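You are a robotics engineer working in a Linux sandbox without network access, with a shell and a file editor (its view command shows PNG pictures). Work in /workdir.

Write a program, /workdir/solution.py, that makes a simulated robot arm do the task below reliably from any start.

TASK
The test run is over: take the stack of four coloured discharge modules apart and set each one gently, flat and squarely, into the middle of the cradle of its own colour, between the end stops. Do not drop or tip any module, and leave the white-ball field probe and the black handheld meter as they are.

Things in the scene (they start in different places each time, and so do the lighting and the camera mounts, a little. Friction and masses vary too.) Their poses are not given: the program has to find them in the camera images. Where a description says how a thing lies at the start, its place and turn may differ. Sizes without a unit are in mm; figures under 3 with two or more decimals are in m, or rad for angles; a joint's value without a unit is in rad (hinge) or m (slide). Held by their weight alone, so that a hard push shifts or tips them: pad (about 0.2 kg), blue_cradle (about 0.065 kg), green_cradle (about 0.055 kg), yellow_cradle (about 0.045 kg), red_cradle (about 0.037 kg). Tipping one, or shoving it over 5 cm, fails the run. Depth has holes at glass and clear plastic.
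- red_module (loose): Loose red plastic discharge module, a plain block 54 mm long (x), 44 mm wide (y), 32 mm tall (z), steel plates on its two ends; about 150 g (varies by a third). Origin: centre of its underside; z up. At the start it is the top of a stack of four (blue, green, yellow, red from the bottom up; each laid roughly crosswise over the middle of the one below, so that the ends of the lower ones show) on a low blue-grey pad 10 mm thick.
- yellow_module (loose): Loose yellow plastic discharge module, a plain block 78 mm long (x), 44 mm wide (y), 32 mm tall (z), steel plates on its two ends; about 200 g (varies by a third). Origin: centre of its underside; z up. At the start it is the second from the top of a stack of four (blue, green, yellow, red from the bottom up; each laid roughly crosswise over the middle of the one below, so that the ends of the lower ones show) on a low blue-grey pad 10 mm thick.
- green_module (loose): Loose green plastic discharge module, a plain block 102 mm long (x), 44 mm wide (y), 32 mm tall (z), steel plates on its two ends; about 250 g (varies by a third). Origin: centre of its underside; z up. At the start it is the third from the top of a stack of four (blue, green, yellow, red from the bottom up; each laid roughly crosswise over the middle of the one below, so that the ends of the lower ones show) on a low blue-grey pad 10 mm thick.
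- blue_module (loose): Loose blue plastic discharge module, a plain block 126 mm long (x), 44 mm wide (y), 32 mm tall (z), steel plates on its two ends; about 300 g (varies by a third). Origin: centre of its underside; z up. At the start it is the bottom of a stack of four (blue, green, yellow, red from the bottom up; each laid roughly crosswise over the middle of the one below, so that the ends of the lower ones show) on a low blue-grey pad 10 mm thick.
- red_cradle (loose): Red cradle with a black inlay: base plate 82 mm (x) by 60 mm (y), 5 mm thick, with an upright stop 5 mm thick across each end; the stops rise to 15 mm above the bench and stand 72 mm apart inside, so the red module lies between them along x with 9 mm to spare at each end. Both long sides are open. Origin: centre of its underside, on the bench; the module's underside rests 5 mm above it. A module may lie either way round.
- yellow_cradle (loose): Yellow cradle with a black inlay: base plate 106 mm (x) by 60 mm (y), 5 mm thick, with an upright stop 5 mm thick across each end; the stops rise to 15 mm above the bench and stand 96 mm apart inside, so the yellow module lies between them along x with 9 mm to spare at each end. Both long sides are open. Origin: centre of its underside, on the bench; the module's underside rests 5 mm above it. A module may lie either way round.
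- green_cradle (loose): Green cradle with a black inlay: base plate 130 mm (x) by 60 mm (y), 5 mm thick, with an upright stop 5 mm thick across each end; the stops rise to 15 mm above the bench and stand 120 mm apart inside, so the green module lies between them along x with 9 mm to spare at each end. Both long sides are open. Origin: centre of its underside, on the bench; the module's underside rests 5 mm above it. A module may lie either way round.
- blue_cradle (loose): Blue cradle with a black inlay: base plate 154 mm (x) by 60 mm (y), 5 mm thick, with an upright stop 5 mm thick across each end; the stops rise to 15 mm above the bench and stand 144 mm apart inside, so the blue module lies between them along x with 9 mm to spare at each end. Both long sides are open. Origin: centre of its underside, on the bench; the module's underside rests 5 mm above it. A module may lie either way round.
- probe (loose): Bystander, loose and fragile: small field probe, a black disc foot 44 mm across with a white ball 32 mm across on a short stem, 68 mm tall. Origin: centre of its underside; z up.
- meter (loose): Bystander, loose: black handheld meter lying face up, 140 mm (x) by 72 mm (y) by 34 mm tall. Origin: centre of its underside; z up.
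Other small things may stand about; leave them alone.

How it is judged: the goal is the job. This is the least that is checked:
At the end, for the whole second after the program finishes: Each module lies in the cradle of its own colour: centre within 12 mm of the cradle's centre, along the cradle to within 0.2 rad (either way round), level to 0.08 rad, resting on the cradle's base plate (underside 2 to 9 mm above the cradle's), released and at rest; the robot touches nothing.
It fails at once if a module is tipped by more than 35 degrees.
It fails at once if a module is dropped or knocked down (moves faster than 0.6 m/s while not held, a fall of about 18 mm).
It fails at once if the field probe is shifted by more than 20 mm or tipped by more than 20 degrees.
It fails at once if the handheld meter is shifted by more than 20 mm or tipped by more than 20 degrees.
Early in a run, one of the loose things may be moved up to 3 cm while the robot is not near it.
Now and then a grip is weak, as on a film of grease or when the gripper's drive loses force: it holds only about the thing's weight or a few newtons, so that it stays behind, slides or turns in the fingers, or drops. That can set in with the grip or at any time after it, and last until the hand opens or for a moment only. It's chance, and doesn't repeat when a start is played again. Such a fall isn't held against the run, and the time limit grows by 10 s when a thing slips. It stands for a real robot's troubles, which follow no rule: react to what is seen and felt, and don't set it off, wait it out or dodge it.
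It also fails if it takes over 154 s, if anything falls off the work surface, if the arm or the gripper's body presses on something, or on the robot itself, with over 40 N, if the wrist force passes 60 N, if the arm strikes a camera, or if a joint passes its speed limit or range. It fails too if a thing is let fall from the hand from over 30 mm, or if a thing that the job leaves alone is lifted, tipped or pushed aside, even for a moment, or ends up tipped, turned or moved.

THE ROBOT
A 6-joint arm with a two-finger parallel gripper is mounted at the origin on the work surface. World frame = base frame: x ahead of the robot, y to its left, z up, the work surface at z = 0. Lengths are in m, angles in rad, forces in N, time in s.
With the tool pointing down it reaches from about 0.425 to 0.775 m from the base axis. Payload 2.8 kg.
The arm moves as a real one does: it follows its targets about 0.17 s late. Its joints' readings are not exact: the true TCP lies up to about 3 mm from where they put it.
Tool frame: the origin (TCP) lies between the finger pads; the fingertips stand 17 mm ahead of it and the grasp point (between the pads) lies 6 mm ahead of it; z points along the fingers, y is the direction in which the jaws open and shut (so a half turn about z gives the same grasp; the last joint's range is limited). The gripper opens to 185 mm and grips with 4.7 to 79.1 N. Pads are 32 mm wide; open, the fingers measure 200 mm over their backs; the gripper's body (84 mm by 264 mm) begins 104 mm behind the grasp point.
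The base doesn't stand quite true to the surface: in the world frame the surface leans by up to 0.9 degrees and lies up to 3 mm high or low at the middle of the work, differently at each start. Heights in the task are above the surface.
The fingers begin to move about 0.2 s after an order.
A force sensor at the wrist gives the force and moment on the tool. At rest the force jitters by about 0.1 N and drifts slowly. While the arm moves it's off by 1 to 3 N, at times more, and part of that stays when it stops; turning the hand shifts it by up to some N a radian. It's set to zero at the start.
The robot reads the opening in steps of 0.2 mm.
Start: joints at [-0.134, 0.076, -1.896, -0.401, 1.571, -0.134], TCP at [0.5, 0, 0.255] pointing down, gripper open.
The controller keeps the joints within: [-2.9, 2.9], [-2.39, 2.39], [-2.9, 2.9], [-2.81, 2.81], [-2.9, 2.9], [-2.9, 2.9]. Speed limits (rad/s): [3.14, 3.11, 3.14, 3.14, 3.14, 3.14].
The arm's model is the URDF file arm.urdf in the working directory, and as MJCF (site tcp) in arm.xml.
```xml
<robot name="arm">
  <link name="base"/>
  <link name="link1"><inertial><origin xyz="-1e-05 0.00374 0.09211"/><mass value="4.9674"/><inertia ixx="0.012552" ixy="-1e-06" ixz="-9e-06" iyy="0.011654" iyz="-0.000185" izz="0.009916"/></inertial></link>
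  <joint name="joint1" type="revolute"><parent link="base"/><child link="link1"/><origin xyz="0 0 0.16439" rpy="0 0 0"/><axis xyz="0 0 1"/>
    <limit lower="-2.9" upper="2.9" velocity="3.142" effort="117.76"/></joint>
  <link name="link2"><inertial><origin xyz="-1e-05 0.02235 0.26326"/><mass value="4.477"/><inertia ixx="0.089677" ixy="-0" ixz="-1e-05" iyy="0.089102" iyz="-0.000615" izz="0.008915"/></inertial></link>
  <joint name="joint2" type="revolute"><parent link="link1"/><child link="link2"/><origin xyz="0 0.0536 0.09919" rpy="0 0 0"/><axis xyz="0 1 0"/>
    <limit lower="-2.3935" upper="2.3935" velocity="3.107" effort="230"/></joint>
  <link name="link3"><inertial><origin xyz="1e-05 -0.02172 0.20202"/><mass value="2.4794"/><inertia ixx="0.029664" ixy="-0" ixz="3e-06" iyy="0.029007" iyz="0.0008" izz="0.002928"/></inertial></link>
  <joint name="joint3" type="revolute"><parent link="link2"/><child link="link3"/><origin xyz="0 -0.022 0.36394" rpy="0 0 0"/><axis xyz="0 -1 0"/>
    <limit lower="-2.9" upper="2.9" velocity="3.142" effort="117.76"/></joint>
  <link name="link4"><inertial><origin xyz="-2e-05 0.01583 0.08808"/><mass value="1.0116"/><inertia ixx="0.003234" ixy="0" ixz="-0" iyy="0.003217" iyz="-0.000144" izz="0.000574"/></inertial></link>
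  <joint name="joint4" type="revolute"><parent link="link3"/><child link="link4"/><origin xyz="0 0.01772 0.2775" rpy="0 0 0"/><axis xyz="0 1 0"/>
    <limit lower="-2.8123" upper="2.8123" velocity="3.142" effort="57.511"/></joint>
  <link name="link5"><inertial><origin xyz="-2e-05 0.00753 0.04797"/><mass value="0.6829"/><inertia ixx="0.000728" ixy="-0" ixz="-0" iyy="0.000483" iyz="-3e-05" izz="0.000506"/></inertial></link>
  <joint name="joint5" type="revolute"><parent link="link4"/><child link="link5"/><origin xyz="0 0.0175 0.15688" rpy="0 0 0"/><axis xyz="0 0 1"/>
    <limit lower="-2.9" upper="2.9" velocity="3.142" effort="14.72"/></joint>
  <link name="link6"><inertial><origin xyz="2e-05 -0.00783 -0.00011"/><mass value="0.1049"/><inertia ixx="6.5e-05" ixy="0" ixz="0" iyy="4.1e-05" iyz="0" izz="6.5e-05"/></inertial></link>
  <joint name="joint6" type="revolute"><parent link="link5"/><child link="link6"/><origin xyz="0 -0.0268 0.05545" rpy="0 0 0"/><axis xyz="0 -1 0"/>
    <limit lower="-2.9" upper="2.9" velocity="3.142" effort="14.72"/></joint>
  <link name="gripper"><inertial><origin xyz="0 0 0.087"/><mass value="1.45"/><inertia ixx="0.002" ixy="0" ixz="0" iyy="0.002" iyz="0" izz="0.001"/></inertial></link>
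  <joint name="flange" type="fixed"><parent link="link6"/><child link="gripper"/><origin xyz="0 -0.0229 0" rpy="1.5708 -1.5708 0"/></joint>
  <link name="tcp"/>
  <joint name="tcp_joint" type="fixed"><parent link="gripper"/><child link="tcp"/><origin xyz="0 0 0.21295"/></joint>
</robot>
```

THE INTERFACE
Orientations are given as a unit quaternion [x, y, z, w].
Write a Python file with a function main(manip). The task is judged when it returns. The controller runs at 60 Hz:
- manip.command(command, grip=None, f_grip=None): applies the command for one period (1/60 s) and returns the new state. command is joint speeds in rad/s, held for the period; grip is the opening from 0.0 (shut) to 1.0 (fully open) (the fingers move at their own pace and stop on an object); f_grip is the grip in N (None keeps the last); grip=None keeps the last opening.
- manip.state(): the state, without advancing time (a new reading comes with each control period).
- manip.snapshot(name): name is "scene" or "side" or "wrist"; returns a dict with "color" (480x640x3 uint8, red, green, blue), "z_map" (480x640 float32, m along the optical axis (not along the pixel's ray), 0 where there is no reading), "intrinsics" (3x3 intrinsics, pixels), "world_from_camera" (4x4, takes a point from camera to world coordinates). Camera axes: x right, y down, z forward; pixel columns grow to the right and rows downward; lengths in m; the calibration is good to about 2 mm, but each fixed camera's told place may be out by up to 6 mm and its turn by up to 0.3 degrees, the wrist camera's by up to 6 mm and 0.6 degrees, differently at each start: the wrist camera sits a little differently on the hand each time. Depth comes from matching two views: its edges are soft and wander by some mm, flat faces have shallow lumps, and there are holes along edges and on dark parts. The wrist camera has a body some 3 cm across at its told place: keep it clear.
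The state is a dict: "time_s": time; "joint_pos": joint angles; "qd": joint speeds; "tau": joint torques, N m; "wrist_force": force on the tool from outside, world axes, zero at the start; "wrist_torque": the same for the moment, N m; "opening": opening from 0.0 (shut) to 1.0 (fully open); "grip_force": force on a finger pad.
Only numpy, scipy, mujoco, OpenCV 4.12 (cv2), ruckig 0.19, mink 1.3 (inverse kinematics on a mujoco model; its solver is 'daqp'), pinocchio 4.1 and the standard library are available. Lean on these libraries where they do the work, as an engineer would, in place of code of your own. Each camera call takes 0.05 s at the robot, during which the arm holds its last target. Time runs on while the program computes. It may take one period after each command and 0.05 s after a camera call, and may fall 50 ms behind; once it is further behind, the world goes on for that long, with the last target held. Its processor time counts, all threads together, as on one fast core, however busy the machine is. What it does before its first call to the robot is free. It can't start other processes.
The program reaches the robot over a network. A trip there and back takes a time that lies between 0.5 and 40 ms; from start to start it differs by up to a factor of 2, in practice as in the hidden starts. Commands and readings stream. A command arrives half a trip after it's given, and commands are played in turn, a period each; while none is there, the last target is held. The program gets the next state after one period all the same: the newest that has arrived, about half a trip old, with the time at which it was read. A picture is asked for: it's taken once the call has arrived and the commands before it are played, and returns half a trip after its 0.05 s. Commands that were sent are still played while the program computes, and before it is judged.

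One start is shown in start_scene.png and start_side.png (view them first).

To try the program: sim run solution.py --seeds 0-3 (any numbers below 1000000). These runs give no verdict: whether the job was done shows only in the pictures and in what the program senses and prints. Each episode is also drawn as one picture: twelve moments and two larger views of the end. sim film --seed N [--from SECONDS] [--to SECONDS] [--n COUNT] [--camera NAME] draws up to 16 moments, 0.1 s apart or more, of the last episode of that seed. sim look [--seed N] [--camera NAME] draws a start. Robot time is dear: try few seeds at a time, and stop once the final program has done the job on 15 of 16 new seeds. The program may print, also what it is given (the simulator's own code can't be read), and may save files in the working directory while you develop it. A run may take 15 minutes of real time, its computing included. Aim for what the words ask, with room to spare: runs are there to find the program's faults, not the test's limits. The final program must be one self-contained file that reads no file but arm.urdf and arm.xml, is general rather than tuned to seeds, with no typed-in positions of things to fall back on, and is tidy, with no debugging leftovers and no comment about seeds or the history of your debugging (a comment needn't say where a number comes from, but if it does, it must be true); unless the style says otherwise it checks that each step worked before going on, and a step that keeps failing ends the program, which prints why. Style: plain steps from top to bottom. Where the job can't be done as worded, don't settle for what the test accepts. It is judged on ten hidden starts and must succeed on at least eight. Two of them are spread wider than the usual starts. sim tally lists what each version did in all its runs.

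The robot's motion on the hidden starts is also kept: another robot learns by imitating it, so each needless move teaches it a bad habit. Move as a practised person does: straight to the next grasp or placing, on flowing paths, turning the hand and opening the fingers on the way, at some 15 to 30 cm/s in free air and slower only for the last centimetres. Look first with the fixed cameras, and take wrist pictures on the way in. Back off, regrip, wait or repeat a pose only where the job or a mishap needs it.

View /workdir/start_scene.png

View /workdir/start_side.png

```bash
cd /workdir; ls -la; cat arm.xml; sim --help; nproc; python -V
```

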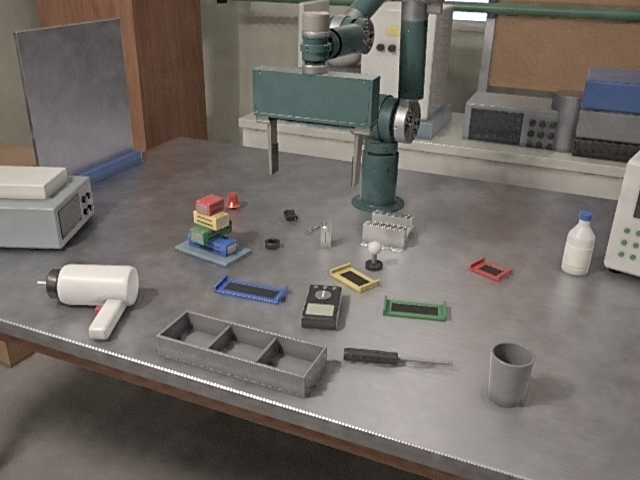

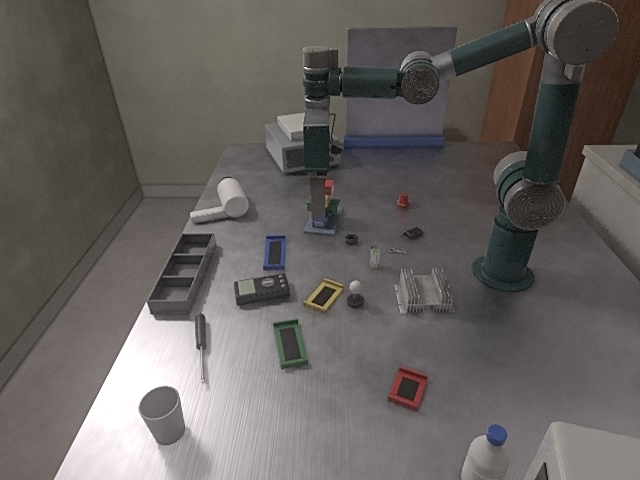

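```text
total 832
drwxr-xr-x  3 agent agent   4096 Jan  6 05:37 .
drwxr-xr-x 23 root  root    4096 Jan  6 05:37 ..
-rw-r--r--  1 agent agent   3038 Jan  1  1970 arm.urdf
-rw-r--r--  1 agent agent   2077 Jan  1  1970 arm.xml
drwxr-xr-x  2 agent agent   4096 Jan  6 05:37 pics
-rw-r--r--  1 agent agent 420846 Jan  1  1970 start_scene.png
-rw-r--r--  1 agent agent 407282 Jan  1  1970 start_side.png
<mujoco model="arm">
  <compiler angle="radian" eulerseq="XYZ"/>
  <worldbody>
    <body name="link1" pos="0 0 0.16439" euler="0 0 0">
      <joint name="joint1" axis="0 0 1" range="-2.9 2.9" armature="2.72"/>
      <inertial pos="-1e-05 0.00374 0.09211" mass="4.9674" fullinertia="0.012552 0.011654 0.009916 -1e-06 -9e-06 -0.000185"/>
      <body name="link2" pos="0 0.0536 0.09919" euler="0 0 0">
        <joint name="joint2" axis="0 1 0" range="-2.3935 2.3935" armature="7.1"/>
        <inertial pos="-1e-05 0.02235 0.26326" mass="4.477" fullinertia="0.089677 0.089102 0.008915 -0 -1e-05 -0.000615"/>
        <body name="link3" pos="0 -0.022 0.36394" euler="0 0 0">
          <joint name="joint3" axis="0 -1 0" range="-2.9 2.9" armature="2.46"/>
          <inertial pos="1e-05 -0.02172 0.20202" mass="2.4794" fullinertia="0.029664 0.029007 0.002928 -0 3e-06 0.0008"/>
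          <body name="link4" pos="0 0.01772 0.2775" euler="0 0 0">
            <joint name="joint4" axis="0 1 0" range="-2.8123 2.8123" armature="0.282"/>
            <inertial pos="-2e-05 0.01583 0.08808" mass="1.0116" fullinertia="0.003234 0.003217 0.000574 0 -0 -0.000144"/>
            <body name="link5" pos="0 0.0175 0.15688" euler="0 0 0">
              <joint name="joint5" axis="0 0 1" range="-2.9 2.9" armature="0.105"/>
              <inertial pos="-2e-05 0.00753 0.04797" mass="0.6829" fullinertia="0.000728 0.000483 0.000506 -0 -0 -3e-05"/>
              <body name="link6" pos="0 -0.0268 0.05545" euler="0 0 0">
                <joint name="joint6" axis="0 -1 0" range="-2.9 2.9" armature="0.0966"/>
                <inertial pos="2e-05 -0.00783 -0.00011" mass="0.1049" fullinertia="6.5e-05 4.1e-05 6.5e-05 0 0 0"/>
                <body name="gripper" pos="0 -0.0229 0" euler="1.5708 -1.5708 0">
                  <inertial pos="0 0 0.087" mass="1.45" diaginertia="0.002 0.002 0.001"/>
                  <site name="tcp" pos="0 0 0.21295"/>
                </body>
              </body>
            </body>
          </body>
        </body>
      </body>
    </body>
  </worldbody>
</mujoco>usage: sim [-h] {run,look,film,tally} ...

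positional arguments:
  {run,look,film,tally}

options:
  -h, --help            show this help message and exit
4
Python 3.13.15
```

```bash
cd /workdir; for c in run look film tally; do sim $c --help; done; ls pics; cat arm.urdf | tail -8; sim tally
```

```text
usage: sim run [-h] [--seeds SEEDS] [--film] program

positional arguments:
  program

options:
  -h, --help     show this help message and exit
  --seeds SEEDS
  --film
usage: sim look [-h] [--seed SEED] [--camera CAMERA]

options:
  -h, --help       show this help message and exit
  --seed SEED
  --camera CAMERA
usage: sim film [-h] [--seed SEED] [--from START] [--to STOP] [--n N]
                [--camera CAMERA]

options:
  -h, --help       show this help message and exit
  --seed SEED
  --from START
  --to STOP
  --n N
  --camera CAMERA
usage: sim tally [-h] [program]

positional arguments:
  program

options:
  -h, --help  show this help message and exit
  <link name="link6"><inertial><origin xyz="2e-05 -0.00783 -0.00011"/><mass value="0.1049"/><inertia ixx="6.5e-05" ixy="0" ixz="0" iyy="4.1e-05" iyz="0" izz="6.5e-05"/></inertial></link>
  <joint name="joint6" type="revolute"><parent link="link5"/><child link="link6"/><origin xyz="0 -0.0268 0.05545" rpy="0 0 0"/><axis xyz="0 -1 0"/>
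    <limit lower="-2.9" upper="2.9" velocity="3.142" effort="14.72"/></joint>
  <link name="gripper"><inertial><origin xyz="0 0 0.087"/><mass value="1.45"/><inertia ixx="0.002" ixy="0" ixz="0" iyy="0.002" iyz="0" izz="0.001"/></inertial></link>
  <joint name="flange" type="fixed"><parent link="link6"/><child link="gripper"/><origin xyz="0 -0.0229 0" rpy="1.5708 -1.5708 0"/></joint>
  <link name="tcp"/>
  <joint name="tcp_joint" type="fixed"><parent link="gripper"/><child link="tcp"/><origin xyz="0 0 0.21295"/></joint>
</robot>no runs yet
```

```bash
cd /workdir; mkdir -p data; cat > grab.py <<'E'
import numpy as np, pickle, time, os
def main(manip):
    s=manip.state(); print(s)
    d={n:manip.snapshot(n) for n in ("scene","side","wrist")}
    d['state']=s
    for n in ("scene","side","wrist"):
        print(n,d[n]['intrinsics'],d[n]['world_from_camera'])
    pickle.dump(d,open('/workdir/data/g_%d.pkl'%int(time.time()*1000),'wb'))
E
time sim run grab.py --seeds 0-5; ls data pics; sim look --seed 1 --camera wrist
```

```text
seed 0: ran (1.57 s)
  peaks (forces smoothed over 0.04 s; joint_speed as a share of its limit): {'wrist_N': 0.15, 'joint_speed': 0.0}
  printed:
    {'time_s': 0.0, 'joint_pos': array([-0.13399654,  0.07674501, -1.89644397, -0.40047132,  1.57080438,
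           -0.13400918]), 'qd': array([ 0.00050969, -0.00031121, -0.00101277, -0.00067258, -0.00105351,
           -0.00016839]), 'tau': array([-1.51397855e-01, -2.75437037e+01,  2.37612890e+01, -5.44471612e+00,
           -2.10156791e-02,  1.42698303e-02]), 'wrist_force': array([0., 0., 0.]), 'wrist_torque': array([-4.60792403e-05, -6.48349632e-04,  3.92193435e-04]), 'grip_force': 0.0, 'opening': 1.0000595947556616}
    scene [[628.6648017    0.         313.45620358]
     [  0.         628.6648017  238.21575615]
     [  0.           0.           1.        ]] [[-0.37738161  0.39554428 -0.83733377  1.70838899]
     [ 0.92591894  0.17682578 -0.33377652  0.49812576]
     [ 0.0160388  -0.90126431 -0.43297274  0.71752521]
     [ 0.          0.          0.          1.        ]]
    side [[435.50428716   0.         318.68657815]
     [  0.         435.50428716 240.81298865]
     [  0.           0.           1.        ]] [[-0.99797068 -0.04978988  0.03969233  0.45654819]
     [-0.06141251  0.58792931 -0.80657773  0.91843346]
     [ 0.01682312 -0.80737853 -0.58979394  0.76362479]
     [ 0.          0.          0.          1.        ]]
    wrist [[387.12016068   0.         318.08355679]
     [  0.         387.12016068 236.20143695]
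     [  0.           0.           1.        ]] [[ 2.92927589e-04 -9.75583849e-01 -2.19627112e-01  5.69890616e-01]
     [-9.99999225e-01 -5.51462107e-04  1.11584659e-03 -2.10707010e-02]
     [-1.20971794e-03  2.19626615e-01 -9.75583255e-01  4.48367733e-01]
     [ 0.00000000e+00  0.00000000e+00  0.00000000e+00  1.00000000e+00]]
seed 1: ran (1.57 s)
  peaks (forces smoothed over 0.04 s; joint_speed as a share of its limit): {'wrist_N': 0.16, 'joint_speed': 0.0}
  printed:
    {'time_s': 0.0, 'joint_pos': array([-0.13399858,  0.07674289, -1.89645125, -0.40047975,  1.57079982,
           -0.13399782]), 'qd': array([-0.00014066,  0.00021266, -0.00081096, -0.00024291,  0.00054082,
            0.00075264]), 'tau': array([ 1.58084105e-02, -2.72460836e+01,  2.38622844e+01, -5.45331651e+00,
            3.79590871e-02,  3.33603318e-02]), 'wrist_force': array([0., 0., 0.]), 'wrist_torque': array([0.00751474, 0.00500954, 0.00283164]), 'grip_force': 0.0, 'opening': 1.0000595947556616}
    scene [[628.6648017    0.         313.45620358]
     [  0.         628.6648017  238.21575615]
     [  0.           0.           1.        ]] [[-0.35818148  0.37494704 -0.85505599  1.71924089]
     [ 0.93357467  0.15561646 -0.32283409  0.48323246]
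     [ 0.0120151  -0.91389181 -0.40577999  0.65695122]
     [ 0.          0.          0.          1.        ]]
    side [[435.50428716   0.         318.68657815]
     [  0.         435.50428716 240.81298865]
     [  0.           0.           1.        ]] [[-0.99947    -0.01479374  0.02899781  0.46545306]
     [-0.03214613  0.58899397 -0.80749782  0.93973709]
     [-0.00513362 -0.80800201 -0.58915736  0.76721512]
     [ 0.          0.          0.          1.        ]]
    wrist [[387.12016068   0.         318.08355679]
     [  0.         387.12016068 236.20143695]
     [  0.           0.           1.        ]] [[ 2.86509893e-04 -9.75585615e-01 -2.19619275e-01  5.69888803e-01]
     [-9.99999236e-01 -5.43676738e-04  1.11052881e-03 -2.10798506e-02]
     [-1.20281782e-03  2.19618789e-01 -9.75585025e-01  4.48371597e-01]
     [ 0.00000000e+00  0.00000000e+00  0.00000000e+00  1.00000000e+00]]
seed 2: ran (1.57 s)
  peaks (forces smoothed over 0.04 s; joint_speed as a share of its limit): {'wrist_N': 0.15, 'joint_speed': 0.0}
  printed:
    {'time_s': 0.0, 'joint_pos': array([-0.13398541,  0.0767504 , -1.89644745, -0.40047093,  1.57080211,
           -0.13399454]), 'qd': array([-3.86006461e-04, -5.45624621e-04, -4.70482186e-05, -8.42104884e-04,
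            3.29846232e-04, -6.39994465e-04]), 'tau': array([-1.85635797e-01, -2.77025075e+01,  2.37439698e+01, -5.44160696e+00,
           -2.18986117e-02, -2.59032104e-02]), 'wrist_force': array([0., 0., 0.]), 'wrist_torque': array([-0.00011536,  0.00109173,  0.00082326]), 'grip_force': 0.0, 'opening': 1.0000595947556616}
    scene [[628.6648017    0.         313.45620358]
     [  0.         628.6648017  238.21575615]
     [  0.           0.           1.        ]] [[-0.37717892  0.40334342 -0.83369667  1.72565387]
     [ 0.92604665  0.15143999 -0.34569282  0.50296447]
     [-0.01317791 -0.90243006 -0.4306348   0.70467111]
     [ 0.          0.          0.          1.        ]]
    side [[435.50428716   0.         318.68657815]
     [  0.         435.50428716 240.81298865]
     [  0.           0.           1.        ]] [[-9.97557547e-01 -4.17283171e-02  5.60150707e-02  4.50102587e-01]
     [-6.98480521e-02  6.00940413e-01 -7.96236064e-01  9.34776293e-01]
     [-4.36128663e-04 -7.98203839e-01 -6.02387286e-01  7.98474807e-01]
     [ 0.00000000e+00  0.00000000e+00  0.00000000e+00  1.00000000e+00]]
    wrist [[387.12016068   0.         318.08355679]
     [  0.         387.12016068 236.20143695]
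     [  0.           0.           1.        ]] [[ 2.94017891e-04 -9.75583353e-01 -2.19629311e-01  5.69891895e-01]
     [-9.99999223e-01 -5.52925385e-04  1.11736970e-03 -2.10894417e-02]
     [-1.21152590e-03  2.19628812e-01 -9.75582758e-01  4.48370254e-01]
     [ 0.00000000e+00  0.00000000e+00  0.00000000e+00  1.00000000e+00]]
seed 3: ran (1.52 s)
  peaks (forces smoothed over 0.04 s; joint_speed as a share of its limit): {'wrist_N': 0.02, 'joint_speed': 0.0}
  printed:
    {'time_s': 0.0, 'joint_pos': array([-0.13399603,  0.07675727, -1.89645738, -0.40047114,  1.57080989,
           -0.13400018]), 'qd': array([-0.00052778,  0.00052166,  0.00015883,  0.00081952, -0.00010405,
           -0.00028162]), 'tau': array([-4.53355179e-02, -2.81692055e+01,  1.79678941e+01, -5.38175427e+00,
            2.90933905e-03, -5.15399512e-03]), 'wrist_force': array([0., 0., 0.]), 'wrist_torque': array([-0.00591594,  0.0009266 ,  0.00450987]), 'grip_force': 0.0, 'opening': 1.0000595947556616}
    scene [[628.6648017    0.         313.45620358]
     [  0.         628.6648017  238.21575615]
     [  0.           0.           1.        ]] [[-0.37397172  0.41184015 -0.83098306  1.71620631]
     [ 0.92739693  0.15741289 -0.3393466   0.49176551]
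     [-0.00894911 -0.89755717 -0.44080726  0.71613298]
     [ 0.          0.          0.          1.        ]]
    side [[435.50428716   0.         318.68657815]
     [  0.         435.50428716 240.81298865]
     [  0.           0.           1.        ]] [[-0.99829983 -0.02644572  0.05194294  0.42466732]
     [-0.05781856  0.56212088 -0.82503159  0.94537528]
     [-0.00737966 -0.82663217 -0.56269424  0.75477272]
     [ 0.          0.          0.          1.        ]]
    wrist [[387.12016068   0.         318.08355679]
     [  0.         387.12016068 236.20143695]
     [  0.           0.           1.        ]] [[ 2.87497543e-04 -9.75580311e-01 -2.19642832e-01  5.69889972e-01]
     [-9.99999226e-01 -5.46433099e-04  1.11814280e-03 -2.10799357e-02]
     [-1.21085822e-03  2.19642341e-01 -9.75579713e-01  4.48358568e-01]
     [ 0.00000000e+00  0.00000000e+00  0.00000000e+00  1.00000000e+00]]
seed 4: ran (1.54 s)
  peaks (forces smoothed over 0.04 s; joint_speed as a share of its limit): {'wrist_N': 0.15, 'joint_speed': 0.0}
  printed:
    {'time_s': 0.0, 'joint_pos': array([-0.13399905,  0.07674526, -1.89644934, -0.40047211,  1.57079992,
           -0.13400055]), 'qd': array([-0.00010331,  0.00029837, -0.0006457 , -0.00038274, -0.00030837,
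            0.00028368]), 'tau': array([ 4.96499189e-02, -2.74284309e+01,  2.38059693e+01, -5.43991462e+00,
           -2.80150509e-02, -1.95464071e-02]), 'wrist_force': array([0., 0., 0.]), 'wrist_torque': array([ 0.00104944, -0.0019628 ,  0.00918496]), 'grip_force': 0.0, 'opening': 1.0000595947556616}
    scene [[628.6648017    0.         313.45620358]
     [  0.         628.6648017  238.21575615]
     [  0.           0.           1.        ]] [[-0.36634517  0.37795015 -0.85026166  1.73041498]
     [ 0.93045138  0.14175699 -0.33788339  0.52173666]
     [-0.00717255 -0.91490909 -0.40359623  0.6884714 ]
     [ 0.          0.          0.          1.        ]]
    side [[435.50428716   0.         318.68657815]
     [  0.         435.50428716 240.81298865]
     [  0.           0.           1.        ]] [[-9.99816022e-01 -1.91571924e-02  9.61739139e-04  4.78459595e-01]
     [-1.21698082e-02  5.94791489e-01 -8.03787895e-01  9.14036672e-01]
     [ 1.48262851e-02 -8.03651720e-01 -5.94915199e-01  7.82998911e-01]
     [ 0.00000000e+00  0.00000000e+00  0.00000000e+00  1.00000000e+00]]
    wrist [[387.12016068   0.         318.08355679]
     [  0.         387.12016068 236.20143695]
     [  0.           0.           1.        ]] [[ 2.85036022e-04 -9.75585045e-01 -2.19621810e-01  5.69889132e-01]
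     [-9.99999236e-01 -5.42212882e-04  1.11072290e-03 -2.10782126e-02]
     [-1.20268643e-03  2.19621326e-01 -9.75584454e-01  4.48370004e-01]
     [ 0.00000000e+00  0.00000000e+00  0.00000000e+00  1.00000000e+00]]
seed 5: ran (1.57 s)
  peaks (forces smoothed over 0.04 s; joint_speed as a share of its limit): {'wrist_N': 0.02, 'joint_speed': 0.0}
  printed:
    {'time_s': 0.0, 'joint_pos': array([-0.133987  ,  0.07674418, -1.89645879, -0.40048136,  1.57080954,
           -0.13400578]), 'qd': array([ 3.21273990e-04,  1.08757711e-03, -5.54724915e-04, -9.82667921e-04,
            2.42152894e-04,  3.60686960e-05]), 'tau': array([-2.47023319e-01, -2.76902879e+01,  1.80450106e+01, -5.41477508e+00,
           -6.72647670e-02,  1.65648543e-02]), 'wrist_force': array([0., 0., 0.]), 'wrist_torque': array([-0.00883952, -0.00310896, -0.00075413]), 'grip_force': 0.0, 'opening': 1.0000595947556616}
    scene [[628.6648017    0.         313.45620358]
     [  0.         628.6648017  238.21575615]
     [  0.           0.           1.        ]] [[-0.38715132  0.37827553 -0.84084569  1.71472251]
     [ 0.92143425  0.19113244 -0.33827105  0.48288141]
     [ 0.03275323 -0.90574611 -0.42255321  0.70190317]
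     [ 0.          0.          0.          1.        ]]
    side [[435.50428716   0.         318.68657815]
     [  0.         435.50428716 240.81298865]
     [  0.           0.           1.        ]] [[-0.99887542 -0.00648401  0.04696642  0.43916315]
     [-0.04179201  0.58822164 -0.80761917  0.92576081]
     [-0.02239005 -0.80867377 -0.58783112  0.78423203]
     [ 0.          0.          0.          1.        ]]
    wrist [[387.12016068   0.         318.08355679]
     [  0.         387.12016068 236.20143695]
     [  0.           0.           1.        ]] [[ 2.96406597e-04 -9.75582621e-01 -2.19632562e-01  5.69890245e-01]
     [-9.99999220e-01 -5.55584577e-04  1.11828725e-03 -2.10846303e-02]
     [-1.21300607e-03  2.19632059e-01 -9.75582025e-01  4.48367373e-01]
     [ 0.00000000e+00  0.00000000e+00  0.00000000e+00  1.00000000e+00]]
6 run
data:
g_1799213896174.pkl
g_1799213896297.pkl
g_1799213896300.pkl
g_1799213896311.pkl
g_1799213899435.pkl
g_1799213899587.pkl

pics:
picture: /workdir/pics/look_1.png

real	0m7.419s
user	0m0.028s
sys	0m0.004s
```

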